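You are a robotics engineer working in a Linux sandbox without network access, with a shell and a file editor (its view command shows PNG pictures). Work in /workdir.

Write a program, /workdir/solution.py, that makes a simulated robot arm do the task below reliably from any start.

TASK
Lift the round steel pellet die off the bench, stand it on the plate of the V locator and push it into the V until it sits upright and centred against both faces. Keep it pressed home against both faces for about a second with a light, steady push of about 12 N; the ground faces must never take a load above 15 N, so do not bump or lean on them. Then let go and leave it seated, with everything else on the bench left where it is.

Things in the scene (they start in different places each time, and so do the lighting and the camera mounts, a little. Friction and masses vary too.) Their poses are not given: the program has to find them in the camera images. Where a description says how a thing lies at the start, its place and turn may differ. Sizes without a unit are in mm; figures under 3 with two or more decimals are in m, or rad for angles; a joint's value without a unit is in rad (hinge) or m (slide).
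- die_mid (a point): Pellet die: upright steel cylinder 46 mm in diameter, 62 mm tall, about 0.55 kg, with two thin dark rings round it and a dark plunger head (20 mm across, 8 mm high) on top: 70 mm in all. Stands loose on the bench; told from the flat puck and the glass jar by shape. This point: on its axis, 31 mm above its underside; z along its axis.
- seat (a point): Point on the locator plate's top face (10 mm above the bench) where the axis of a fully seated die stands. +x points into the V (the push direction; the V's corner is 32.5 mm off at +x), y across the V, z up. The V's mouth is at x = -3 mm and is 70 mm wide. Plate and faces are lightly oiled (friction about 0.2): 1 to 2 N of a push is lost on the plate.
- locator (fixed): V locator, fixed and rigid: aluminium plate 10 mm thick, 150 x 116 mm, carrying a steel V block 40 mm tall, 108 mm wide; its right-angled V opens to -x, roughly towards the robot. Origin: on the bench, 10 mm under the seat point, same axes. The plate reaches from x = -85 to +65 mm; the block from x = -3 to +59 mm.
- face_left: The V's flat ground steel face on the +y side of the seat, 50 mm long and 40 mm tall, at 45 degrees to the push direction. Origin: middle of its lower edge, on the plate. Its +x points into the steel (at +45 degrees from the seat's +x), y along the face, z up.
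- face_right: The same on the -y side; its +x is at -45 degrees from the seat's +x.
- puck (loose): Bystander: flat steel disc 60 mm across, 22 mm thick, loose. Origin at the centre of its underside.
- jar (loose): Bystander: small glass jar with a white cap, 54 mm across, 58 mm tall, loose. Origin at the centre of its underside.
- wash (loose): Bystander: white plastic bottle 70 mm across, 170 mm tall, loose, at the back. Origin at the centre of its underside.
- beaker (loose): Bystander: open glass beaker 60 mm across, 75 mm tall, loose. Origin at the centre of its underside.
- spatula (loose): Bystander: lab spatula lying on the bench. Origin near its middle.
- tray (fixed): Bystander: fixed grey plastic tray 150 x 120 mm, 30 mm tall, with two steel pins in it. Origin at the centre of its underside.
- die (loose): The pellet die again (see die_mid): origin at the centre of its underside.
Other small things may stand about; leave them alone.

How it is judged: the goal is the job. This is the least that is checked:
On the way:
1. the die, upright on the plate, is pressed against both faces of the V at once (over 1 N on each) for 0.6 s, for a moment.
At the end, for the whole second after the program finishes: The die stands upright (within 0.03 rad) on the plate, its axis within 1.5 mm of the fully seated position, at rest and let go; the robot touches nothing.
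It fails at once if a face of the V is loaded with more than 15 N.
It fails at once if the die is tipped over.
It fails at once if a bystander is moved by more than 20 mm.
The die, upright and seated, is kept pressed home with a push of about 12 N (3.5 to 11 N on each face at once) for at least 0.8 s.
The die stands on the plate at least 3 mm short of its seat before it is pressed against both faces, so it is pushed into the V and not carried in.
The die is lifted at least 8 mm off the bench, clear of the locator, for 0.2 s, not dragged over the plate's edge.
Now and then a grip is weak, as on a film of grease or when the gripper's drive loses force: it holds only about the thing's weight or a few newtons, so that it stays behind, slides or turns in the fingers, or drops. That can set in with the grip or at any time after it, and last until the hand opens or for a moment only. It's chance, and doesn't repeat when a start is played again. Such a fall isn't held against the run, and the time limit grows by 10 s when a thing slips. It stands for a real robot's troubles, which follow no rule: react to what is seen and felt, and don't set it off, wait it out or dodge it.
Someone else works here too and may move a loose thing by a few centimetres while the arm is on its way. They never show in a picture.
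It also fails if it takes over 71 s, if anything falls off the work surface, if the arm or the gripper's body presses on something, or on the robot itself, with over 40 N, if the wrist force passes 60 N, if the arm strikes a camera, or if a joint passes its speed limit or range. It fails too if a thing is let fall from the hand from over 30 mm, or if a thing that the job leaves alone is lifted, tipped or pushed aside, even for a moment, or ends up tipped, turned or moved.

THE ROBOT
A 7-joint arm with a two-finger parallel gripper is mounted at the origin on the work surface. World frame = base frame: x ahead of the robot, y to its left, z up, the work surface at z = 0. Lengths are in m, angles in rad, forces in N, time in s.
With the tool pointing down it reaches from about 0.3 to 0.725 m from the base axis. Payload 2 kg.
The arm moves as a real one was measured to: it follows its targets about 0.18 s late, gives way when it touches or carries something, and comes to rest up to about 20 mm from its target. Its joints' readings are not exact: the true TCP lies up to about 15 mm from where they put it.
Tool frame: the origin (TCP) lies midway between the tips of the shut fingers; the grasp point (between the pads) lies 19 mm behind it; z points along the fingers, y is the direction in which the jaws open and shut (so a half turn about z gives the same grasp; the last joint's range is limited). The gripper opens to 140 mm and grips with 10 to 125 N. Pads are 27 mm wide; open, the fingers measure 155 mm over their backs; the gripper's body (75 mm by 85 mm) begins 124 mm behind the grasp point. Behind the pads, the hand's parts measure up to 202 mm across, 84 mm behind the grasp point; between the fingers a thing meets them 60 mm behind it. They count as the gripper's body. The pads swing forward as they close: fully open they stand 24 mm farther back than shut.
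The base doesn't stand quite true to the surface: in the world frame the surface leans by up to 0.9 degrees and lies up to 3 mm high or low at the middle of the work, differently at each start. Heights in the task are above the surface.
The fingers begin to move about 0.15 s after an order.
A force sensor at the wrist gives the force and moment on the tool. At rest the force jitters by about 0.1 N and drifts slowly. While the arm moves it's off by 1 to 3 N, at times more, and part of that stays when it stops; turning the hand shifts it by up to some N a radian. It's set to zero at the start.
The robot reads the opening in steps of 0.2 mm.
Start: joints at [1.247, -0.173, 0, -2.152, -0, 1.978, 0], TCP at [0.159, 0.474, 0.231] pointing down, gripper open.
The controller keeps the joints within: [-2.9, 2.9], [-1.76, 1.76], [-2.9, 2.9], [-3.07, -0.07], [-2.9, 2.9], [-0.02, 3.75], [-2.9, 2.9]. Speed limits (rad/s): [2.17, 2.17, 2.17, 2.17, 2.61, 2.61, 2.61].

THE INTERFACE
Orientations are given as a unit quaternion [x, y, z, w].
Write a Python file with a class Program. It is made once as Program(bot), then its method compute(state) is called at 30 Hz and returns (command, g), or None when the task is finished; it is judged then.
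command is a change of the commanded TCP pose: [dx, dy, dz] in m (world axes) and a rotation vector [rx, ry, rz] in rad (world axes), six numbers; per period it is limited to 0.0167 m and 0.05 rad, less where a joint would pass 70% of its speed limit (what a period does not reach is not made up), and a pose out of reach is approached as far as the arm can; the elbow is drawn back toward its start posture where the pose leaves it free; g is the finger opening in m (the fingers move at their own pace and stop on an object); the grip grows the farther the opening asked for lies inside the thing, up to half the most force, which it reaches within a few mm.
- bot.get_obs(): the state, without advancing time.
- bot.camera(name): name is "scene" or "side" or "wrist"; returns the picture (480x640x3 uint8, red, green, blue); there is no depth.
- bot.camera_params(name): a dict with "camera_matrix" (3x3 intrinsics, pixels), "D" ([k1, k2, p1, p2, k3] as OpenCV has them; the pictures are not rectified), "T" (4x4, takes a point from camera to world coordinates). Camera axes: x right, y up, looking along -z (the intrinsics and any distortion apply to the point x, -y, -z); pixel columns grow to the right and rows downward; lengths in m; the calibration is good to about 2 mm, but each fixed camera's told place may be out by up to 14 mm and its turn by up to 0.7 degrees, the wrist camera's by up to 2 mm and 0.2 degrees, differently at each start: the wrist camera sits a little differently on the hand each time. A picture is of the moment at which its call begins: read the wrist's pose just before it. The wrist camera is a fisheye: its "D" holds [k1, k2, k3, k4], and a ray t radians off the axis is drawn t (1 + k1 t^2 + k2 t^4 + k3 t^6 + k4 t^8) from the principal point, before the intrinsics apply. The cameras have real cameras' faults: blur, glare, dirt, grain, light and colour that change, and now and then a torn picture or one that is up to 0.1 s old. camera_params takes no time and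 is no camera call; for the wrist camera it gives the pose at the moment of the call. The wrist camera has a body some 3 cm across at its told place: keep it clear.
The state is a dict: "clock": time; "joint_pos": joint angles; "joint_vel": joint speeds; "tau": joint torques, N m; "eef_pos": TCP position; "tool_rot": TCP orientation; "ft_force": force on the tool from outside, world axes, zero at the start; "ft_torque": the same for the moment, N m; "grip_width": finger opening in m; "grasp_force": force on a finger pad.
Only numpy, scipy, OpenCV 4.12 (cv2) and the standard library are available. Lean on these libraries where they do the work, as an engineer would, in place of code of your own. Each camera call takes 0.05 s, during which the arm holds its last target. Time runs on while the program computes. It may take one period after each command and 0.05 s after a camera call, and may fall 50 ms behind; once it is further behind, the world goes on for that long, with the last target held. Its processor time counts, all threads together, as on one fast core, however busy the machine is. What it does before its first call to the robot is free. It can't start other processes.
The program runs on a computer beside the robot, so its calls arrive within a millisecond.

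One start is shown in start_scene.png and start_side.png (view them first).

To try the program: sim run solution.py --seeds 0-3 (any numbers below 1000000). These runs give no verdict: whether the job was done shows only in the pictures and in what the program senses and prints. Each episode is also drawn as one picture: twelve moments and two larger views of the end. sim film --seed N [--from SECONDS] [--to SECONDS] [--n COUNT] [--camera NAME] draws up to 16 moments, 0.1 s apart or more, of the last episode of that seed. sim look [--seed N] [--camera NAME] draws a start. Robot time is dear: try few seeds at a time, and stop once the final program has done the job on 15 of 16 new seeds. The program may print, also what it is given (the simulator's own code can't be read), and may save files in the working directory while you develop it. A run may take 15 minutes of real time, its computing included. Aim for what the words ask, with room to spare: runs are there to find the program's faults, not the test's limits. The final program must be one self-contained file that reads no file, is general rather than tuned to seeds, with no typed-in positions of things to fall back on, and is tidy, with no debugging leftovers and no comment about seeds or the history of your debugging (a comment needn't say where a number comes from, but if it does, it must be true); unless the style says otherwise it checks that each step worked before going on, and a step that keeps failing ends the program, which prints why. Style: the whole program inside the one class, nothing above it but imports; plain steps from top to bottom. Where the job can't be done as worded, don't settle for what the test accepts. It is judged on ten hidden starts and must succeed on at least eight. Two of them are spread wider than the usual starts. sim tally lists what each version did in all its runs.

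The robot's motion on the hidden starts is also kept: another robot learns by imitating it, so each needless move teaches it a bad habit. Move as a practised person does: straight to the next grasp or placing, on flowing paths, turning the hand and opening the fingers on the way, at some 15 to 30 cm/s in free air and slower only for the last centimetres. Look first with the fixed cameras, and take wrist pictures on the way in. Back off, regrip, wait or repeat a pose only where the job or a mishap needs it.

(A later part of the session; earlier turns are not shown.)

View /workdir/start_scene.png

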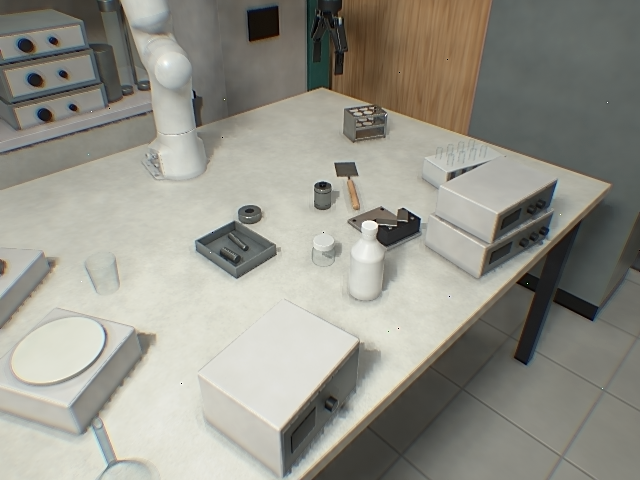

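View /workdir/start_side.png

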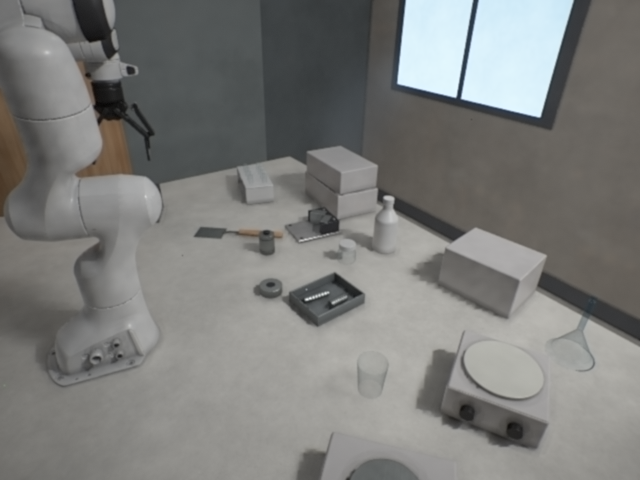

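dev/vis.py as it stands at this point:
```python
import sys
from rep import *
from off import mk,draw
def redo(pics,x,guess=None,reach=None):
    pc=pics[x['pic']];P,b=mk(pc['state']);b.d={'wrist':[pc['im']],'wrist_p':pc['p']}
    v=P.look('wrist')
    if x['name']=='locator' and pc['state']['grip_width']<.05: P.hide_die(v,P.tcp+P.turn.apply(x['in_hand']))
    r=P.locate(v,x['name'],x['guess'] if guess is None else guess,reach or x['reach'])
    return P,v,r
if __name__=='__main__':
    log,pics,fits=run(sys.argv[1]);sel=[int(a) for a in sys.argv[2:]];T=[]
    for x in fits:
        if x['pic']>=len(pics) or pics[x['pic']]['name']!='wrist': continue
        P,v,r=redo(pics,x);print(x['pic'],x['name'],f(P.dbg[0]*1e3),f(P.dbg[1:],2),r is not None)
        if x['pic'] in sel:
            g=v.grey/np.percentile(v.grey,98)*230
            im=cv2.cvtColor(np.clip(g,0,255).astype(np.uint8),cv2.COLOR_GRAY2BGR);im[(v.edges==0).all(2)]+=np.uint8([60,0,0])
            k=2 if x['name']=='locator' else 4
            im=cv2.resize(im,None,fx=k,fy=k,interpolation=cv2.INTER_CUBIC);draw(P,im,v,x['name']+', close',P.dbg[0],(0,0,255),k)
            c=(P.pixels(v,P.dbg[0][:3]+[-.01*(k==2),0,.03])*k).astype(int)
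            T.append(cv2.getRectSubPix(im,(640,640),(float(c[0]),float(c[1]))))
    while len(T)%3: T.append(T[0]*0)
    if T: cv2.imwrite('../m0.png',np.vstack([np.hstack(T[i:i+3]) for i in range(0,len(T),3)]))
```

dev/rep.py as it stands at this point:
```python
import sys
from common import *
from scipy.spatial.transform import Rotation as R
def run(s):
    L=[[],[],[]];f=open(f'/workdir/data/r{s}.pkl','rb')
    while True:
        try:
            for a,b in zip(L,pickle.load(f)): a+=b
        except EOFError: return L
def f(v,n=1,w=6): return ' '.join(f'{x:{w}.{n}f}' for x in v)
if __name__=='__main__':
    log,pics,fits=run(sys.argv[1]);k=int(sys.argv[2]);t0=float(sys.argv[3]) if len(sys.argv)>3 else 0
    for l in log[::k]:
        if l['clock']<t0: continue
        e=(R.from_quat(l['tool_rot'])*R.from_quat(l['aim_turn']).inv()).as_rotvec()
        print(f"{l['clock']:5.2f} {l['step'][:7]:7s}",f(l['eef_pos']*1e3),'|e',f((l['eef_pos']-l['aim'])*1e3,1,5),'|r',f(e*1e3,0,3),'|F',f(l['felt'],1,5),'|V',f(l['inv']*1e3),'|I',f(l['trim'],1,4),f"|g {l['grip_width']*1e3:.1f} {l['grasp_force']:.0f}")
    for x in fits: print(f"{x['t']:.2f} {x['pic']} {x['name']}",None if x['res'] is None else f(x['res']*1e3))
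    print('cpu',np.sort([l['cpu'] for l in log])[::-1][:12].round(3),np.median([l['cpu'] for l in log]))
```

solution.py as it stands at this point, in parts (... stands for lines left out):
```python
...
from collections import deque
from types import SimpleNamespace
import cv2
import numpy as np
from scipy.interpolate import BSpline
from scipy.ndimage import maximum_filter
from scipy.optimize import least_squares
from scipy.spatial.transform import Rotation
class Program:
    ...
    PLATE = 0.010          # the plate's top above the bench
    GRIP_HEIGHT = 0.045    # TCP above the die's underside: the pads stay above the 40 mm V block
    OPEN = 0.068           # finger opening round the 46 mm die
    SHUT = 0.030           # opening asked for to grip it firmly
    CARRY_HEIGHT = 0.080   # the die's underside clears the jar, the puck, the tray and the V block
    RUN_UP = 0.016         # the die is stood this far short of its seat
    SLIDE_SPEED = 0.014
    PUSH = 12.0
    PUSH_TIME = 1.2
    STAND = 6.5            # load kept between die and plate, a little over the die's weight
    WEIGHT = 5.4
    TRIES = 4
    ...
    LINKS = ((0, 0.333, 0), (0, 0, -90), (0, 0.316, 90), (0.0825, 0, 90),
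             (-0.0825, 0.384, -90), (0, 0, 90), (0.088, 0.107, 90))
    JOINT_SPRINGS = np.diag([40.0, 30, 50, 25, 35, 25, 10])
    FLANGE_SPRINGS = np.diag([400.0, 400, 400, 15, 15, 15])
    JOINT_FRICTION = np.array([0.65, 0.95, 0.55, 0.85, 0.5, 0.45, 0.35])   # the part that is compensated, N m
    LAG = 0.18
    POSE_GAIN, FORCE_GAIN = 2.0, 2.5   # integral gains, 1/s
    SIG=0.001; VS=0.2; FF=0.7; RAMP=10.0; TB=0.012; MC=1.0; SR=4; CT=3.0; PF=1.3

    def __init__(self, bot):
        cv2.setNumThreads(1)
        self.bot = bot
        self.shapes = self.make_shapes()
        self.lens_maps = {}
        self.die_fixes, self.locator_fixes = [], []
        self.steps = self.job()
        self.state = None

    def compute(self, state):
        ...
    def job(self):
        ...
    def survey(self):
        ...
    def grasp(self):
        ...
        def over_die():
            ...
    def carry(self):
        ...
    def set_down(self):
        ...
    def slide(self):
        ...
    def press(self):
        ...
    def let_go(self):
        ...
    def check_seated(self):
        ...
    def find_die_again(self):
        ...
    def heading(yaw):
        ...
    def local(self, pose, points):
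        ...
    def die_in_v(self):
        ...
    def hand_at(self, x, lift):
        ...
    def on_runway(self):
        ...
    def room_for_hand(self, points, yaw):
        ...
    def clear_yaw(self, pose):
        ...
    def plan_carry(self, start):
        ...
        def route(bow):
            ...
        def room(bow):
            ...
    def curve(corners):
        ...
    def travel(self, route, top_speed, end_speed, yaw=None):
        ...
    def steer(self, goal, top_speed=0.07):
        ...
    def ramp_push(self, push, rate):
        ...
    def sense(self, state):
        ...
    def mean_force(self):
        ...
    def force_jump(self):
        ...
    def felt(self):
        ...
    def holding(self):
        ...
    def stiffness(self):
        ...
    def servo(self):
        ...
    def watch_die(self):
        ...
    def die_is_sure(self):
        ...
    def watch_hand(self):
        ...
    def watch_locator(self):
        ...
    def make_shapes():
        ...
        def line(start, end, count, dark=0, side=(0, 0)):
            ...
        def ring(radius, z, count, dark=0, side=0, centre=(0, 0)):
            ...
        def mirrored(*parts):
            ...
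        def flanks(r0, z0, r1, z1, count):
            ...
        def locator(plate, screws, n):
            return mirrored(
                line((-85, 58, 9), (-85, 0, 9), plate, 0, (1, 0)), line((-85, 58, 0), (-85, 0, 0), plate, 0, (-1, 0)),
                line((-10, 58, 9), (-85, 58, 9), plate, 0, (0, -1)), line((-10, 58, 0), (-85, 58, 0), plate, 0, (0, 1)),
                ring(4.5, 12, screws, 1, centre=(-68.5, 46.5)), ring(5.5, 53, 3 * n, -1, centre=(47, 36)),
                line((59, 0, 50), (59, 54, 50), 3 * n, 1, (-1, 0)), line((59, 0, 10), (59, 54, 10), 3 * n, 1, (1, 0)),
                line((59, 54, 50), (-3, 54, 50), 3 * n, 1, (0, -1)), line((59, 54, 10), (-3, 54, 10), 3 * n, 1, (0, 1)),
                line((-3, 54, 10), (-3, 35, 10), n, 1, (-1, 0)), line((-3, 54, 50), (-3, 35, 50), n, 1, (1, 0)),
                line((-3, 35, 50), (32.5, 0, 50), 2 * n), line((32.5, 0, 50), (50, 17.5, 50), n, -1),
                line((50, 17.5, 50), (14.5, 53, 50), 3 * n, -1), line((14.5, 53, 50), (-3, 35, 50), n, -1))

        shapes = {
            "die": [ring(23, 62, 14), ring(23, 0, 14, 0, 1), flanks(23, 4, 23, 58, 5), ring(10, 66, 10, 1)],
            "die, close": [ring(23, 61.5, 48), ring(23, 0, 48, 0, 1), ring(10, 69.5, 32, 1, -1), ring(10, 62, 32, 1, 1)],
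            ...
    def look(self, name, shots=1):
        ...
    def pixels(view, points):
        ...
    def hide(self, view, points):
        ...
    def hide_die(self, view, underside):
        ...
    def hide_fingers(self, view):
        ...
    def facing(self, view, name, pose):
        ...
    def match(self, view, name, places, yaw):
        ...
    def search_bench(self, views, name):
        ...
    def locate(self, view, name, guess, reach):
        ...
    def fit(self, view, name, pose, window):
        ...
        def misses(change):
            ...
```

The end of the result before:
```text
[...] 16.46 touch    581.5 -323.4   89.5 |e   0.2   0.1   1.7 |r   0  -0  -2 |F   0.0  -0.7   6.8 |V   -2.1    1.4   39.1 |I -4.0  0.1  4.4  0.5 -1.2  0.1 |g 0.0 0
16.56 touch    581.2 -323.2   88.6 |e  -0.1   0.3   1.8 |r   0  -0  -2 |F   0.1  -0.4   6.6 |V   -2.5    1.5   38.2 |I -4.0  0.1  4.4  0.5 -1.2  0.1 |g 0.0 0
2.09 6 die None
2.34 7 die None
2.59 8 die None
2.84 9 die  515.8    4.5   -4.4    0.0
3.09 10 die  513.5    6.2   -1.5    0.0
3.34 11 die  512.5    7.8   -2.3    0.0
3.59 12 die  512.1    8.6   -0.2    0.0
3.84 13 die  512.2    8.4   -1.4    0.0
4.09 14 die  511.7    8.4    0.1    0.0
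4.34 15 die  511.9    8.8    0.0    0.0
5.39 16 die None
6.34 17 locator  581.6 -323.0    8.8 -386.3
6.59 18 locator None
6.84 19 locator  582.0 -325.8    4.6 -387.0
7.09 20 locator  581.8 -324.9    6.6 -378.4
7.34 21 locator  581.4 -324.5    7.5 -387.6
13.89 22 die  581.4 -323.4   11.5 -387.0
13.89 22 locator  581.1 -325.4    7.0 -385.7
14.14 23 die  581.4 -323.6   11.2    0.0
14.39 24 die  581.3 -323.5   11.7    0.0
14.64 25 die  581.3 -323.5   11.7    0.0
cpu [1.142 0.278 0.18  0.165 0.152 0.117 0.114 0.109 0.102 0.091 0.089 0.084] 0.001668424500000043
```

```bash
cd /workdir/dev; python3 vis.py 0 8 12 15 16 23 18; cp ../m0.png ../m1.png; python3 vis.py 1 | cut -c1-70; python3 vis.py 2 9 12 14 | cut -c1-70;  cp ../m0.png ../m2.png; python3 rep.py 2 1000 | tail -8;python3 vis.py 1 11 14 23 >/dev/null; python3 -c "
import cv2,numpy as np
cv2.imwrite('../m2.png',np.vstack([cv2.imread('../m2.png'),cv2.imread('../m0.png')]))"
```

View /workdir/m1.png

View /workdir/m2.png

```text
6 die  454.7  -38.2  -17.7    0.0   0.24   0.10 False
7 die  467.9   35.0  -10.0    0.0   0.00   0.03 False
8 die  518.9    5.0  -10.0    0.0   0.00   0.17 False
9 die  515.8    4.5   -4.4    0.0   0.75   0.49 True
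10 die  513.5    6.2   -1.5    0.0   0.77   0.61 True
11 die  512.5    7.8   -2.3    0.0   0.74   0.57 True
12 die  512.1    8.6   -0.2    0.0   0.66   0.46 True
13 die  512.2    8.4   -1.4    0.0   0.71   0.50 True
14 die  511.7    8.4    0.1    0.0   0.67   0.43 True
15 die  511.9    8.8    0.0    0.0   0.65   0.47 True
16 die  518.3    8.3   -8.2    0.0   0.39   0.25 False
17 locator  581.6 -323.0    8.8 -386.3   0.61   0.23 True
18 locator  593.6 -360.9  -79.3 -393.1   0.56   0.17 False
19 locator  582.0 -325.8    4.6 -387.0   0.50   0.25 True
20 locator  581.8 -324.9    6.6 -378.4   0.61   0.31 True
21 locator  581.4 -324.5    7.5 -387.6   0.56   0.28 True
22 die  581.4 -323.4   11.5 -387.0   0.80   0.44 True
22 locator  581.0 -325.4    7.1 -385.1   0.62   0.51 True
23 die  581.4 -323.6   11.2    0.0   0.80   0.42 True
24 die  581.3 -323.5   11.7    0.0   0.76   0.51 True
25 die  581.3 -323.5   11.7    0.0   0.76   0.53 True
6 die  531.8   85.3    4.6    0.0   0.72   0.64 True
7 die  539.2   81.9  -17.0    0.0   0.72   0.32 True
8 die  531.2   84.5    0.0    0.0   0.69   0.25 True
9 die  529.3   85.4    3.3    0.0   0.84   0.50 True
10 die  532.1   83.4   -1.5    0.0   0.73   0.51 True
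11 die  528.3   86.4    3.3    0.0   0.72   0.54 True
12 die  528.3   86.8    3.0    0.0   0.68   0.51 True
13 die  528.2   86.8    3.0    0.0   0.67   0.46 True
14 die  528.3   87.2    3.0    0.0   0.68   0.45 True
15 die  528.7   88.0    1.8    0.0   0.65   0.42 True
16 die  530.8   85.5   24.6    0.0   0.56   0.22 True
17 locator  622.0 -244.8    9.2  159.4   0.55   0.48 True
18 locator  622.0 -245.4    9.4  161.4   0.68   0.36 True
19 locator  621.6 -247.4    7.9  146.6   0.61   0.34 True
20 locator  621.2 -247.1    8.8  148.1   0.62   0.35 True
21 locator  621.3 -246.3    8.2  150.6   0.71   0.35 True
22 die  623.1 -245.5   13.5  148.1   0.70   0.54 True
22 locator  621.4 -247.4    8.9  147.0   0.65   0.51 True
23 die  622.9 -245.7   14.3    0.0   0.70   0.57 True
24 die  622.9 -245.7   14.4    0.0   0.73   0.62 True
25 die  622.8 -245.7   14.4    0.0   0.66   0.62 True
6 die  448.4   15.8    0.1    0.0   0.72   0.55 True
7 die  407.4   -4.8   17.8    0.0   0.26   0.15 False
8 die  481.4   63.8    0.1    0.0   0.00   0.11 False
9 die  465.0    5.5   -3.5    0.0   0.71   0.39 True
10 die  464.4    6.3   -2.6    0.0   0.72   0.55 True
11 die  464.4    7.3   -3.4    0.0   0.73   0.62 True
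12 die  464.1    8.0   -4.0    0.0   0.68   0.49 True
13 die  463.5    8.3   -2.5    0.0   0.72   0.56 True
14 die  463.2    8.7   -1.6    0.0   0.72   0.55 True
15 die  463.5    8.2   24.6    0.0   0.66   0.27 True
16 locator  553.6 -130.1   13.5 -350.2   0.62   0.22 True
17 locator  553.9 -132.8   16.4 -360.5   0.73   0.17 False
18 locator  556.4 -135.0    3.8 -337.7   0.74   0.33 True
19 locator  555.8 -134.6    5.8 -333.5   0.85   0.37 True
20 locator  555.8 -134.0    5.9 -334.8   0.78   0.34 True
21 die  544.7 -128.9    4.0    0.0   0.65   0.45 True
22 die  545.7 -129.2    1.1    0.0   0.66   0.43 True
23 die  545.3 -128.7    3.2    0.0   0.60   0.44 True
24 die  544.6 -128.5    4.8    0.0   0.57   0.42 True
25 die  544.2 -127.9    6.7    0.0   0.63   0.40 True
26 die  544.0 -127.5    7.7    0.0   0.55   0.38 True
27 die  559.5 -135.3    2.6 -334.8   0.62   0.40 True
27 locator  555.7 -135.1    5.6 -339.1   0.73   0.53 True
28 die  559.8 -135.4    1.7 -334.8   0.62   0.42 True
28 locator  555.8 -135.1    5.4 -338.6   0.72   0.54 True
29 die  559.7 -135.4    2.1 -334.8   0.60   0.40 True
29 locator  555.8 -135.1    5.6 -338.9   0.73   0.55 True
30 die  560.0 -135.5    1.4 -334.8   0.59   0.39 True
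30 locator  555.9 -135.1    5.6 -338.4   0.72   0.55 True
31 die  559.5 -135.4    2.7    0.0   0.65   0.44 True
32 die  559.4 -135.3    2.7    0.0   0.60   0.41 True
33 die  560.0 -134.8    2.6    0.0   0.54   0.39 True
34 die  560.3 -134.6    1.8    0.0   0.53   0.38 True
35 die  558.6 -134.1    7.1    0.0   0.52   0.42 True
36 die  558.2 -133.6    8.4    0.0   0.52   0.40 True
37 die  559.3 -135.6    2.6 -334.8   0.63   0.39 True
37 locator  555.7 -135.0    5.8 -338.7   0.71   0.55 True
38 die  559.5 -135.7    2.0 -334.8   0.64   0.38 True
38 locator  555.8 -135.1    5.4 -338.2   0.72   0.54 True
39 die  559.4 -135.7    2.3 -334.8   0.62   0.37 True
39 locator  555.8 -135.2    5.7 -338.9   0.72   0.55 True
40 die  558.3 -135.5    5.1 -334.8   0.59   0.37 True
40 locator  555.9 -135.1    5.6 -338.0   0.75   0.54 True
41 die  559.2 -135.7    2.6    0.0   0.67   0.39 True
42 die  559.2 -135.7    2.6    0.0   0.64   0.36 True
43 die  559.2 -135.7    2.6    0.0   0.60   0.38 True
23.68 39 die  559.4 -135.7    2.3 -334.8
23.68 39 locator  555.8 -135.2    5.7 -338.5
23.77 40 die  558.3 -135.5    5.1 -334.8
23.77 40 locator  555.8 -135.1    5.6 -337.9
24.02 41 die  559.2 -135.7    2.6    0.0
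24.27 42 die  559.2 -135.7    2.6    0.0
24.52 43 die  559.2 -135.7    2.6    0.0
cpu [0.905 0.198 0.19  0.181 0.149 0.138 0.136 0.136 0.123 0.12  0.119 0.117] 0.0015796930000000486
```

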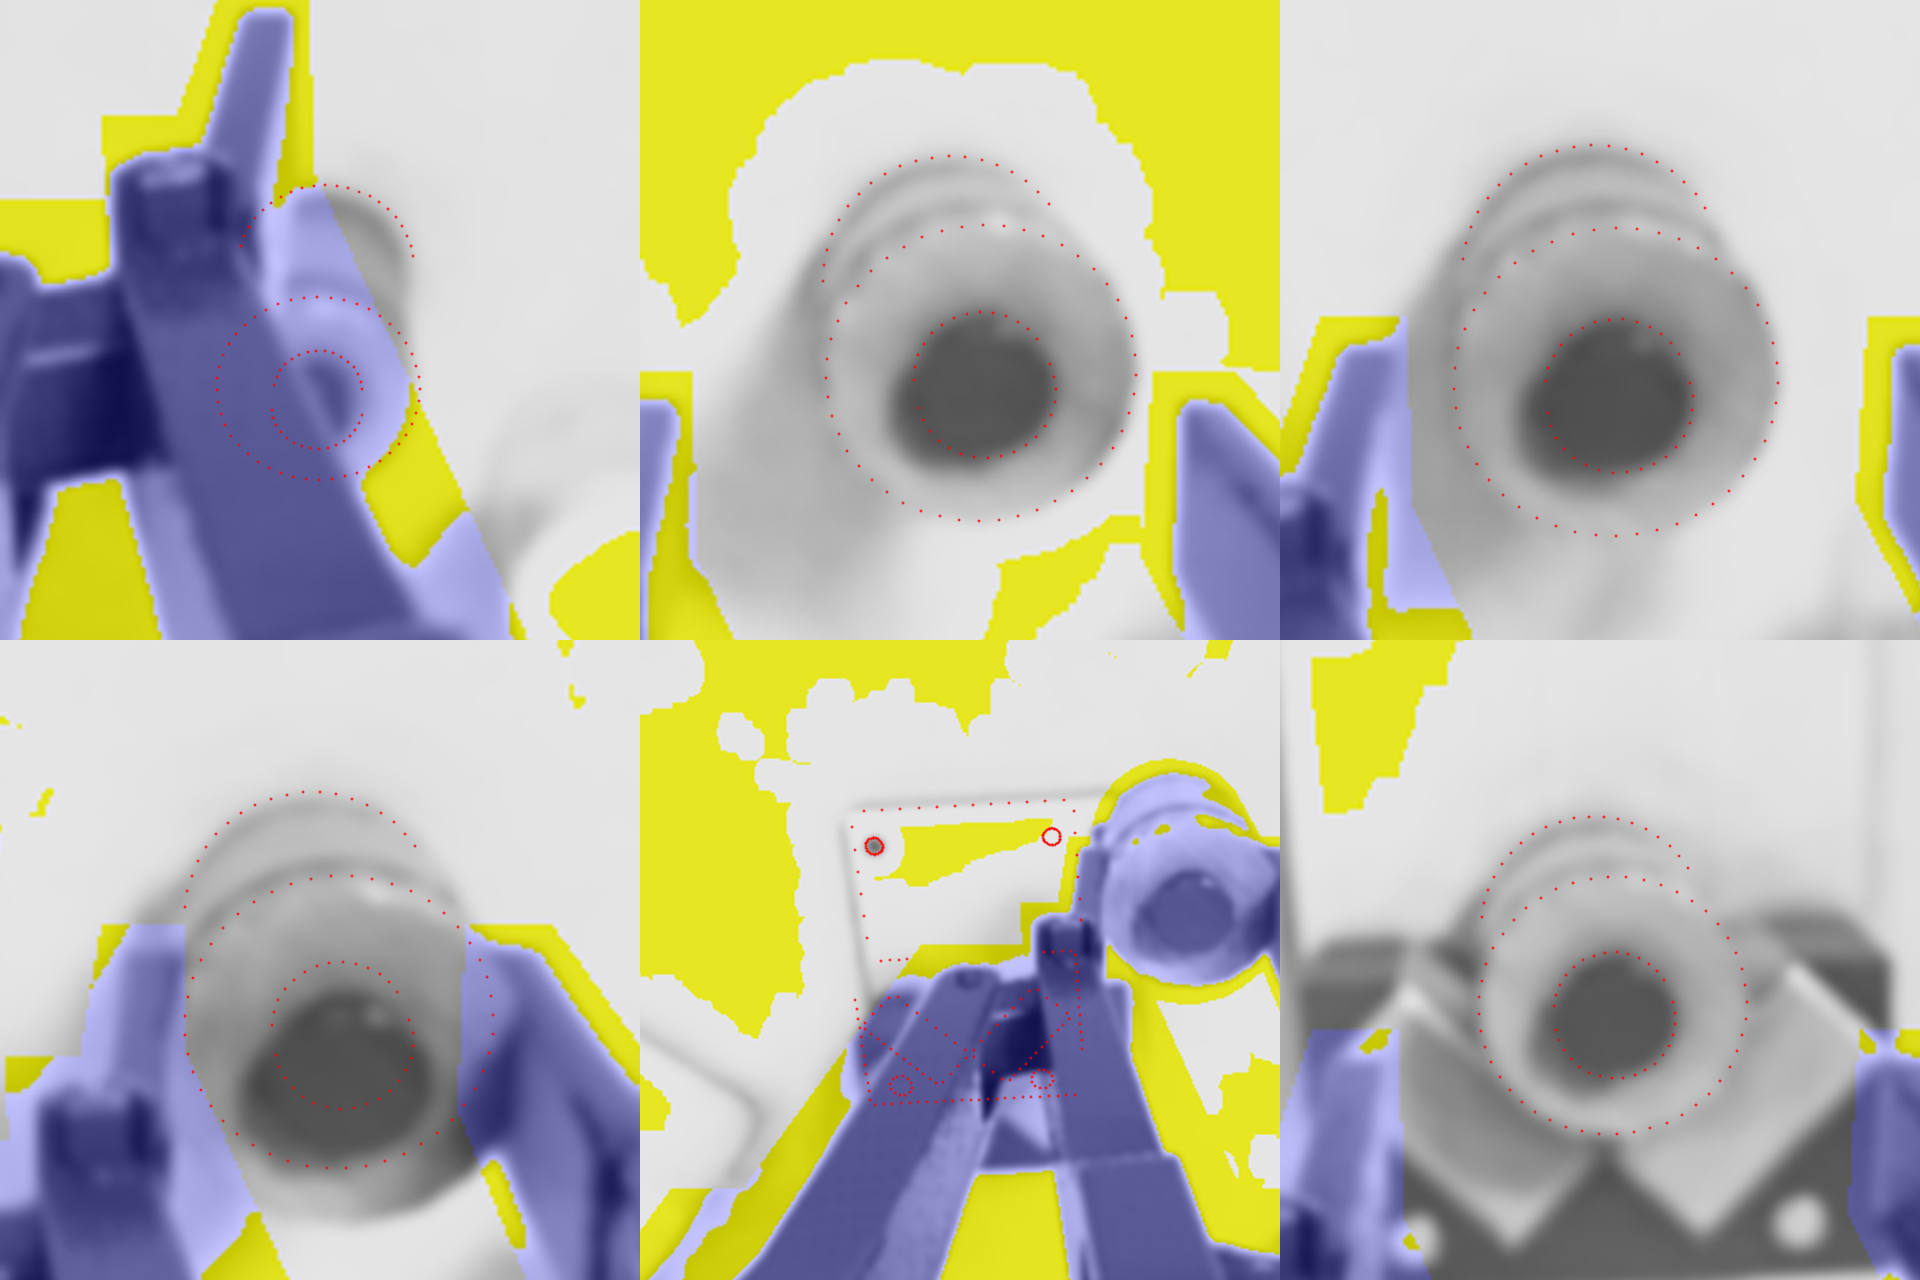

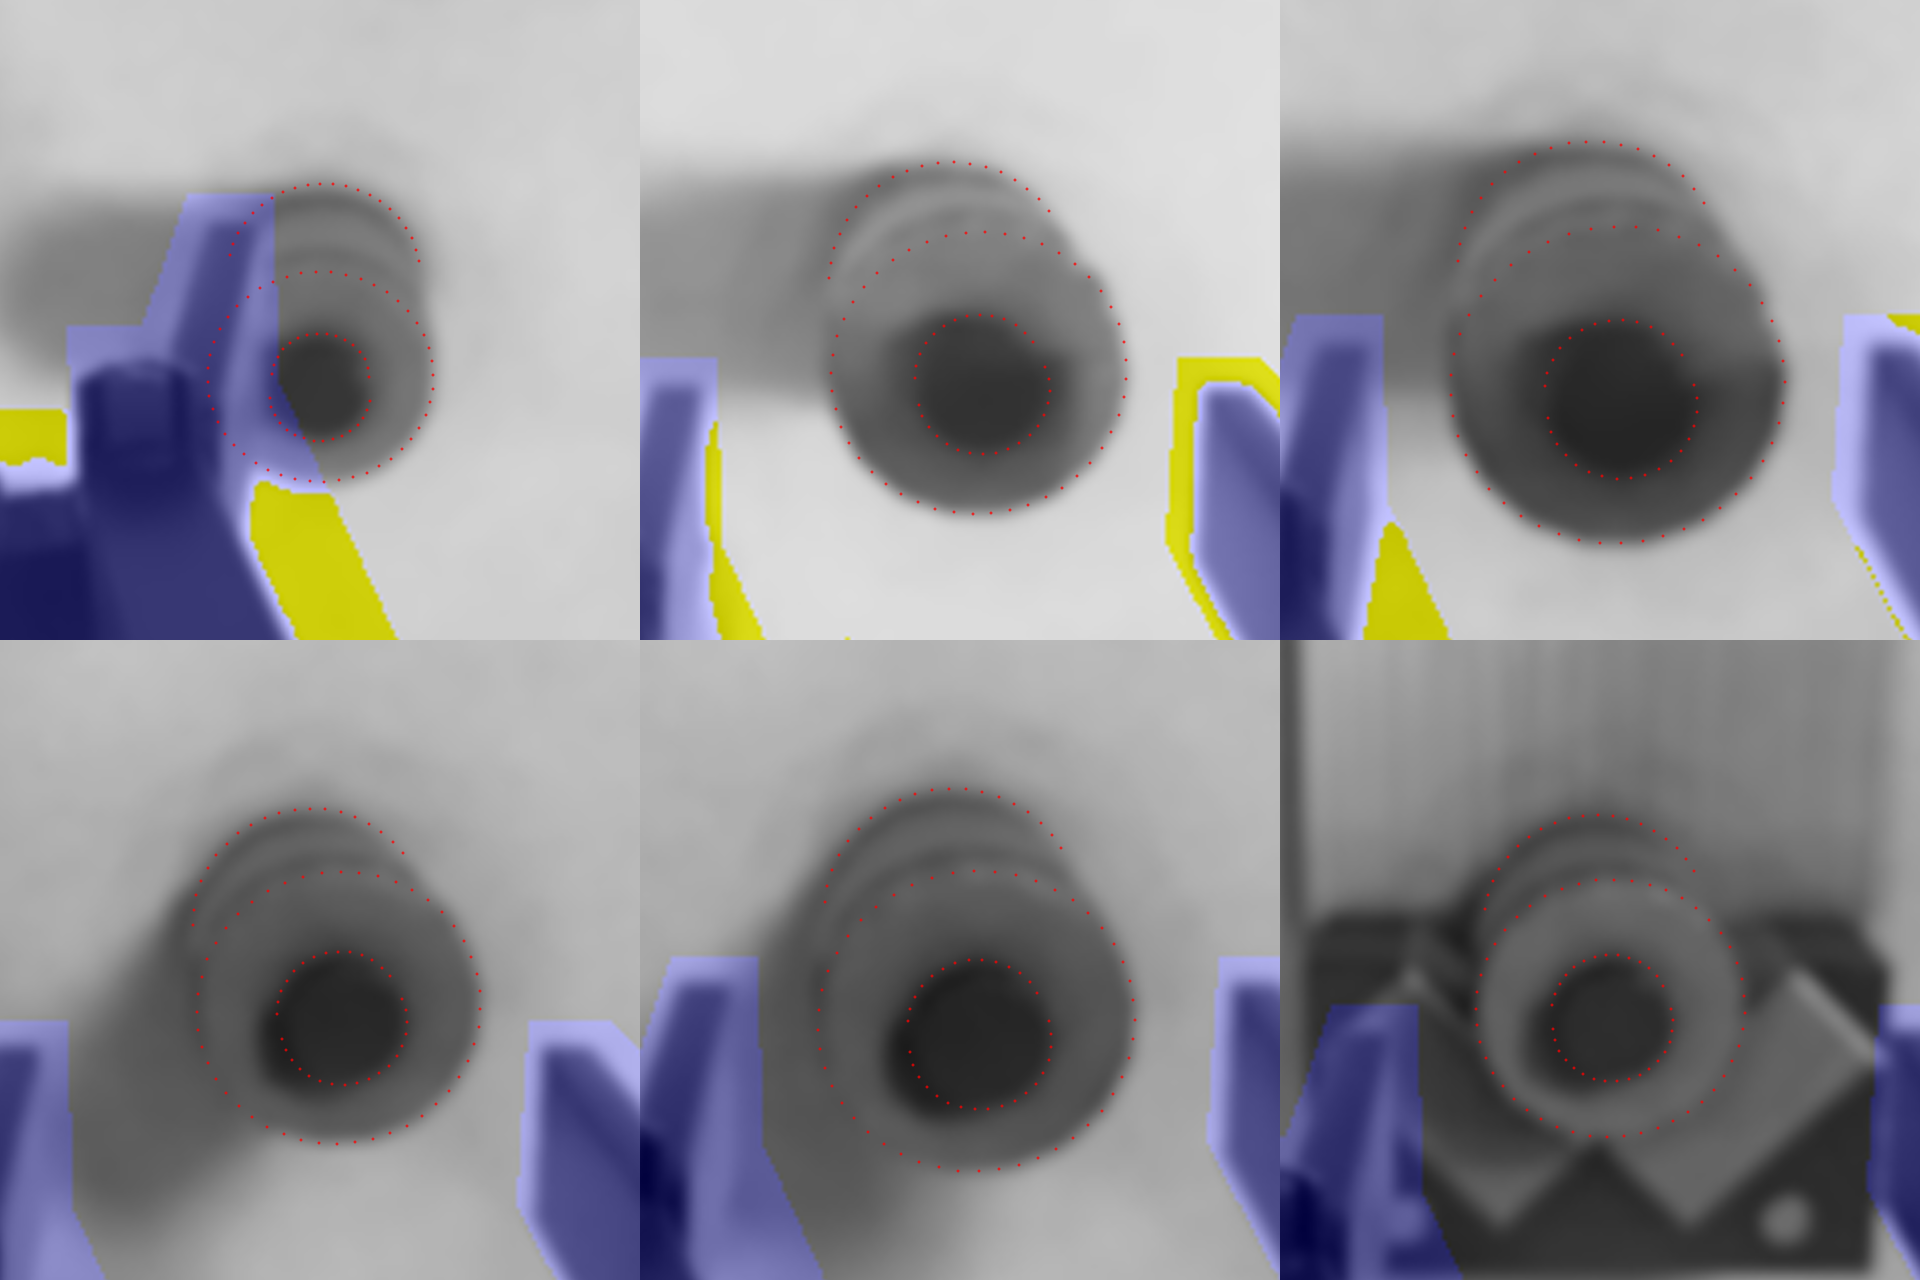

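```bash
cd /workdir; python3 - <<'E'
s=open('solution.py').read()
def rep(a,b):
    global s
    assert s.count(a)==1,(s.count(a),a); s=s.replace(a,b)
rep('''[ring(23, 61.5, 48), ring(23, 0, 48, 0, 1), ring(10, 69.5, 32, 1, -1), ring(10, 62, 32, 1, 1)]''','''Program.DC(ring, flanks)''')
rep('''    def __init__(self, bot):''','''    DC = staticmethod(lambda ring, flanks: [ring(23, 61.5, 48), ring(23, 0, 48, 0, 1), ring(10, 69.5, 32, 1, -1), ring(10, 62, 32, 1, 1)])

    def __init__(self, bot):''')
open('solution.py','w').write(s)
E
cd dev; for s in 0 1 2; do python3 - $s <<'E'
import sys
from rep import *
log,pics,fits=run(sys.argv[1]);prev=False
for i,l in enumerate(log):
    h=.04<l['grip_width']<.045
    if h and not prev: print('grasp',l['clock'],l['eef_pos']*1e3,log[i-2]['eef_pos'][2],l['die'])
    if h and l['felt'][2]>4 and abs(l['inv'][0])<.03 and abs(l['inv'][1])<.01 and i%6==0: print('   %.2f'%l['clock'],f(l['inv']*1e3),'tcp-plate %.1f'%((l['eef_pos'][2]-l['loc'][2]-.01)*1e3),f(l['felt']))
    prev=h
E
done
python3 - <<'E'
from vis import *
T=[]
for s in(3,7,13,14,20):
    d=load(s);P,b=mk(d['state']);b.d=d;vs=[P.look('scene',3),P.look('side',3)];p,_=P.search_bench(vs,'die');c=P.pixels(vs[0],p[:3]+[0,0,.035])
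    T.append(cv2.resize(cv2.getRectSubPix(np.mean(d['scene'],0).astype(np.uint8),(36,48),tuple(map(float,c))),None,fx=10,fy=10,interpolation=cv2.INTER_CUBIC))
cv2.imwrite('../m0.png',np.hstack(T)[...,::-1])
E
```

View /workdir/pics/film_29_2.png

```text
grasp 4.8917 [513.1487   7.8627  43.7944] 0.04339324309477664 [0.5119 0.0084 0.     0.    ]
   8.46  -13.3    3.8    5.2 tcp-plate 38.9   -1.5   -1.1    7.6
   8.66  -13.1    3.6    5.3 tcp-plate 39.0   -2.0   -1.1    8.6
   8.86  -13.2    3.3    5.7 tcp-plate 39.4   -2.1   -0.6    6.8
   9.06  -13.5    3.1    5.9 tcp-plate 39.7   -3.2   -0.8    7.5
   9.26  -11.0    2.6    6.5 tcp-plate 40.2   -3.0   -0.5    6.9
   9.46   -5.6    1.5    7.0 tcp-plate 40.7   -2.1   -0.2    6.3
   9.66    0.7    0.2    7.0 tcp-plate 40.7   -1.7   -0.2    7.1
   9.86    1.5   -0.0    7.1 tcp-plate 40.8   -3.6   -0.0    7.2
   10.06    1.5   -0.1    7.1 tcp-plate 40.8   -3.9    0.3    7.9
   10.26    1.7   -0.0    7.2 tcp-plate 40.9   -4.8    0.1    6.9
   10.46    2.3    0.3    7.3 tcp-plate 41.0   -6.4    0.1    6.4
   10.66    2.7    0.3    7.4 tcp-plate 41.1   -9.2    0.1    6.8
   10.86    2.8    0.2    7.4 tcp-plate 41.1  -10.8    0.1    7.1
   11.06    2.9    0.2    7.4 tcp-plate 41.2  -11.6    0.2    7.4
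   11.26    2.9    0.2    7.4 tcp-plate 41.2  -12.1    0.2    7.8
   11.46    2.9    0.2    7.4 tcp-plate 41.2  -12.1    0.3    7.7
   11.66    3.0    0.2    7.4 tcp-plate 41.2  -12.3    0.2    7.7
   11.86    3.0    0.2    7.4 tcp-plate 41.2  -12.1    0.4    7.6
   12.06    3.0    0.2    7.4 tcp-plate 41.2  -12.1    0.3    7.4
   12.26    2.7    0.2    7.3 tcp-plate 41.1  -10.2    0.4    7.2
   12.46    2.5    0.2    7.3 tcp-plate 41.0   -7.5    0.4    6.8
   12.66    2.1    0.2    7.2 tcp-plate 40.9   -3.9    0.4    6.6
grasp 14.9917 [ 583.9424 -325.3491  114.7496] 0.12009139847269953 [ 0.5813 -0.3235  0.0117  0.    ]
grasp 4.725 [528.3947  87.662   46.9789] 0.046526538590588154 [0.5283 0.0872 0.003  0.    ]
   8.32  -11.2    2.5    6.2 tcp-plate 40.2   -1.0    0.3    4.5
   8.53  -11.2    2.6    6.0 tcp-plate 40.0   -0.2   -0.7    7.0
   8.72  -10.6    2.5    5.8 tcp-plate 39.8   -1.2   -0.3    7.2
   8.93   -9.5    2.7    5.7 tcp-plate 39.7   -1.6   -0.1    7.3
   9.12   -7.2    2.7    5.8 tcp-plate 39.7   -1.4    0.1    7.4
   9.32   -4.2    2.1    5.8 tcp-plate 39.8   -1.3    0.8    7.5
   9.53   -0.8    1.3    5.8 tcp-plate 39.8   -1.3    0.5    7.2
   9.72    0.1    1.1    5.8 tcp-plate 39.8   -2.2    0.8    8.0
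   9.93    0.2    1.3    5.9 tcp-plate 39.9   -3.5    1.0    7.9
   10.12    0.2    1.3    5.8 tcp-plate 39.8   -3.7    1.3    9.7
   10.32    0.9    2.1    5.9 tcp-plate 39.9   -3.1    0.3    7.4
   10.53    2.9    3.7    6.1 tcp-plate 40.1   -4.4   -0.8    4.6
   10.72    3.4    3.8    6.2 tcp-plate 40.2   -8.4   -0.7    5.4
   10.93    3.6    3.7    6.3 tcp-plate 40.2  -10.4   -0.5    5.9
   11.12    3.7    3.7    6.3 tcp-plate 40.3  -11.3   -0.5    6.1
   11.32    3.7    3.7    6.3 tcp-plate 40.3  -11.7   -0.5    6.4
   11.53    3.7    3.7    6.3 tcp-plate 40.3  -12.2   -0.2    6.6
   11.72    3.7    3.6    6.3 tcp-plate 40.3  -12.5   -0.1    7.1
   11.93    3.7    3.6    6.3 tcp-plate 40.3  -12.6    0.0    7.5
   12.12    3.7    3.6    6.3 tcp-plate 40.2  -12.7    0.2    7.8
   12.32    3.7    3.6    6.3 tcp-plate 40.2  -12.5    0.7    8.3
   12.53    3.4    3.6    6.2 tcp-plate 40.2   -9.6    0.6    7.6
   12.72    3.0    3.6    6.1 tcp-plate 40.1   -6.1    0.5    6.4
   12.93    2.6    3.5    6.0 tcp-plate 40.0   -2.9    0.3    5.8
grasp 15.1917 [ 622.5578 -245.2364  113.7849] 0.1192241506019533 [ 0.6229 -0.2457  0.0144  0.    ]
grasp 4.4167 [465.1296   7.7494  41.0885] 0.0407475310111864 [ 0.4635  0.0083 -0.0025  0.    ]
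   7.55  -13.2    1.5    1.9 tcp-plate 35.5   -1.1   -0.1    9.4
   7.75  -13.0    1.5    2.0 tcp-plate 35.6   -1.6   -0.4    8.0
   7.95  -12.8    1.7    2.0 tcp-plate 35.6   -2.3   -0.8    7.8
   8.15  -12.7    1.9    2.1 tcp-plate 35.7   -3.2   -0.8    8.5
   8.35  -12.8    1.8    2.1 tcp-plate 35.7   -5.0   -0.8    8.5
   8.55  -12.8    1.7    2.2 tcp-plate 35.7   -6.6   -0.8    8.4
   8.75  -12.8    1.5    2.3 tcp-plate 35.8   -8.9   -0.8    8.3
grasp 11.55 [ 548.0803 -126.6729   53.8995] 0.052225183002941 [ 0.5442 -0.1279  0.0067  0.    ]
   11.65  -13.0    5.5    1.1 tcp-plate 38.3   -0.1    0.7    9.1
   11.85  -12.5    4.4    1.2 tcp-plate 38.4    0.0    1.5    6.6
   12.05  -11.3    1.5    1.2 tcp-plate 38.3   -0.3    1.4    6.4
   12.25  -11.1    0.9    1.2 tcp-plate 38.3   -1.3    1.5    6.9
   12.45  -10.8    0.8    1.3 tcp-plate 38.4   -2.3    1.2    7.4
   12.65   -8.9    0.3    1.4 tcp-plate 38.5   -3.0    0.5    7.6
   12.85   -5.2   -0.2    1.5 tcp-plate 38.6   -3.5    0.6    7.7
   13.05   -3.2   -0.3    1.5 tcp-plate 38.6   -3.1    0.2    7.7
   13.25   -3.0   -0.3    1.6 tcp-plate 38.7   -3.4    0.4    6.7
   13.65    3.4    1.0    1.8 tcp-plate 38.9   -8.9    0.8    7.8
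   13.85    3.6    1.0    1.9 tcp-plate 39.0  -11.9    0.1    7.8
   14.05    3.5    1.1    1.9 tcp-plate 39.0  -12.2    0.0    7.7
   14.25    3.5    1.1    1.9 tcp-plate 39.0  -12.3    0.1    7.6
   14.45    3.5    1.1    1.9 tcp-plate 39.0  -12.2    0.1    7.6
   14.65    3.5    1.1    1.9 tcp-plate 39.0  -12.2    0.1    7.6
   14.85    3.5    1.1    1.9 tcp-plate 39.0  -12.2    0.0    7.5
   15.05    3.4    1.1    1.9 tcp-plate 39.0  -12.0    0.1    7.5
   15.25    3.2    1.0    1.8 tcp-plate 38.9   -9.2    0.0    7.1
   15.45    2.8    1.0    1.7 tcp-plate 38.8   -6.2   -0.0    7.1
   15.65    2.5    1.0    1.6 tcp-plate 38.7   -3.2    0.1    7.0
grasp 18.8167 [ 560.6736 -134.2237   54.32  ] 0.05256180266055231 [ 0.5586 -0.1341  0.0071  0.    ]
   18.95    2.0    0.7    1.4 tcp-plate 38.6   -0.7   -0.2    7.5
   19.15    2.3    0.5    1.4 tcp-plate 38.6   -2.1    0.5    8.2
   19.35    3.2    0.1    1.4 tcp-plate 38.7   -2.9    0.9    8.2
   19.55    3.0    0.1    1.4 tcp-plate 38.7   -3.0    0.7    7.9
   19.75    3.1    0.1    1.5 tcp-plate 38.7   -3.1    0.6    7.1
   19.95    3.6    0.3    1.7 tcp-plate 38.9   -4.6    1.1    5.7
   20.15    4.2    0.6    1.8 tcp-plate 39.0   -8.3    0.5    6.6
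   20.35    4.3    0.6    1.8 tcp-plate 39.0  -10.4    0.3    6.8
   20.55    4.4    0.6    1.9 tcp-plate 39.1  -11.2    0.2    6.9
   20.75    4.5    0.6    1.9 tcp-plate 39.1  -11.6    0.3    6.9
   20.95    4.5    0.6    1.9 tcp-plate 39.1  -11.7    0.2    6.9
   21.15    4.5    0.6    1.9 tcp-plate 39.1  -11.8    0.2    6.9
   21.35    4.5    0.6    1.9 tcp-plate 39.1  -11.8    0.2    7.0
   21.55    4.5    0.6    1.9 tcp-plate 39.1  -11.8    0.2    7.0
   21.75    4.5    0.6    1.9 tcp-plate 39.1  -11.9    0.1    7.3
   21.95    4.2    0.6    1.8 tcp-plate 39.0   -9.3    0.1    7.2
   22.15    3.8    0.6    1.6 tcp-plate 38.9   -6.0    0.1    7.1
   22.35    3.5    0.6    1.5 tcp-plate 38.7   -3.1    0.2    7.0
grasp 24.8667 [ 561.1577 -135.863   110.4321] 0.1161489392782773 [ 0.5592 -0.1357  0.0026  0.    ]
```

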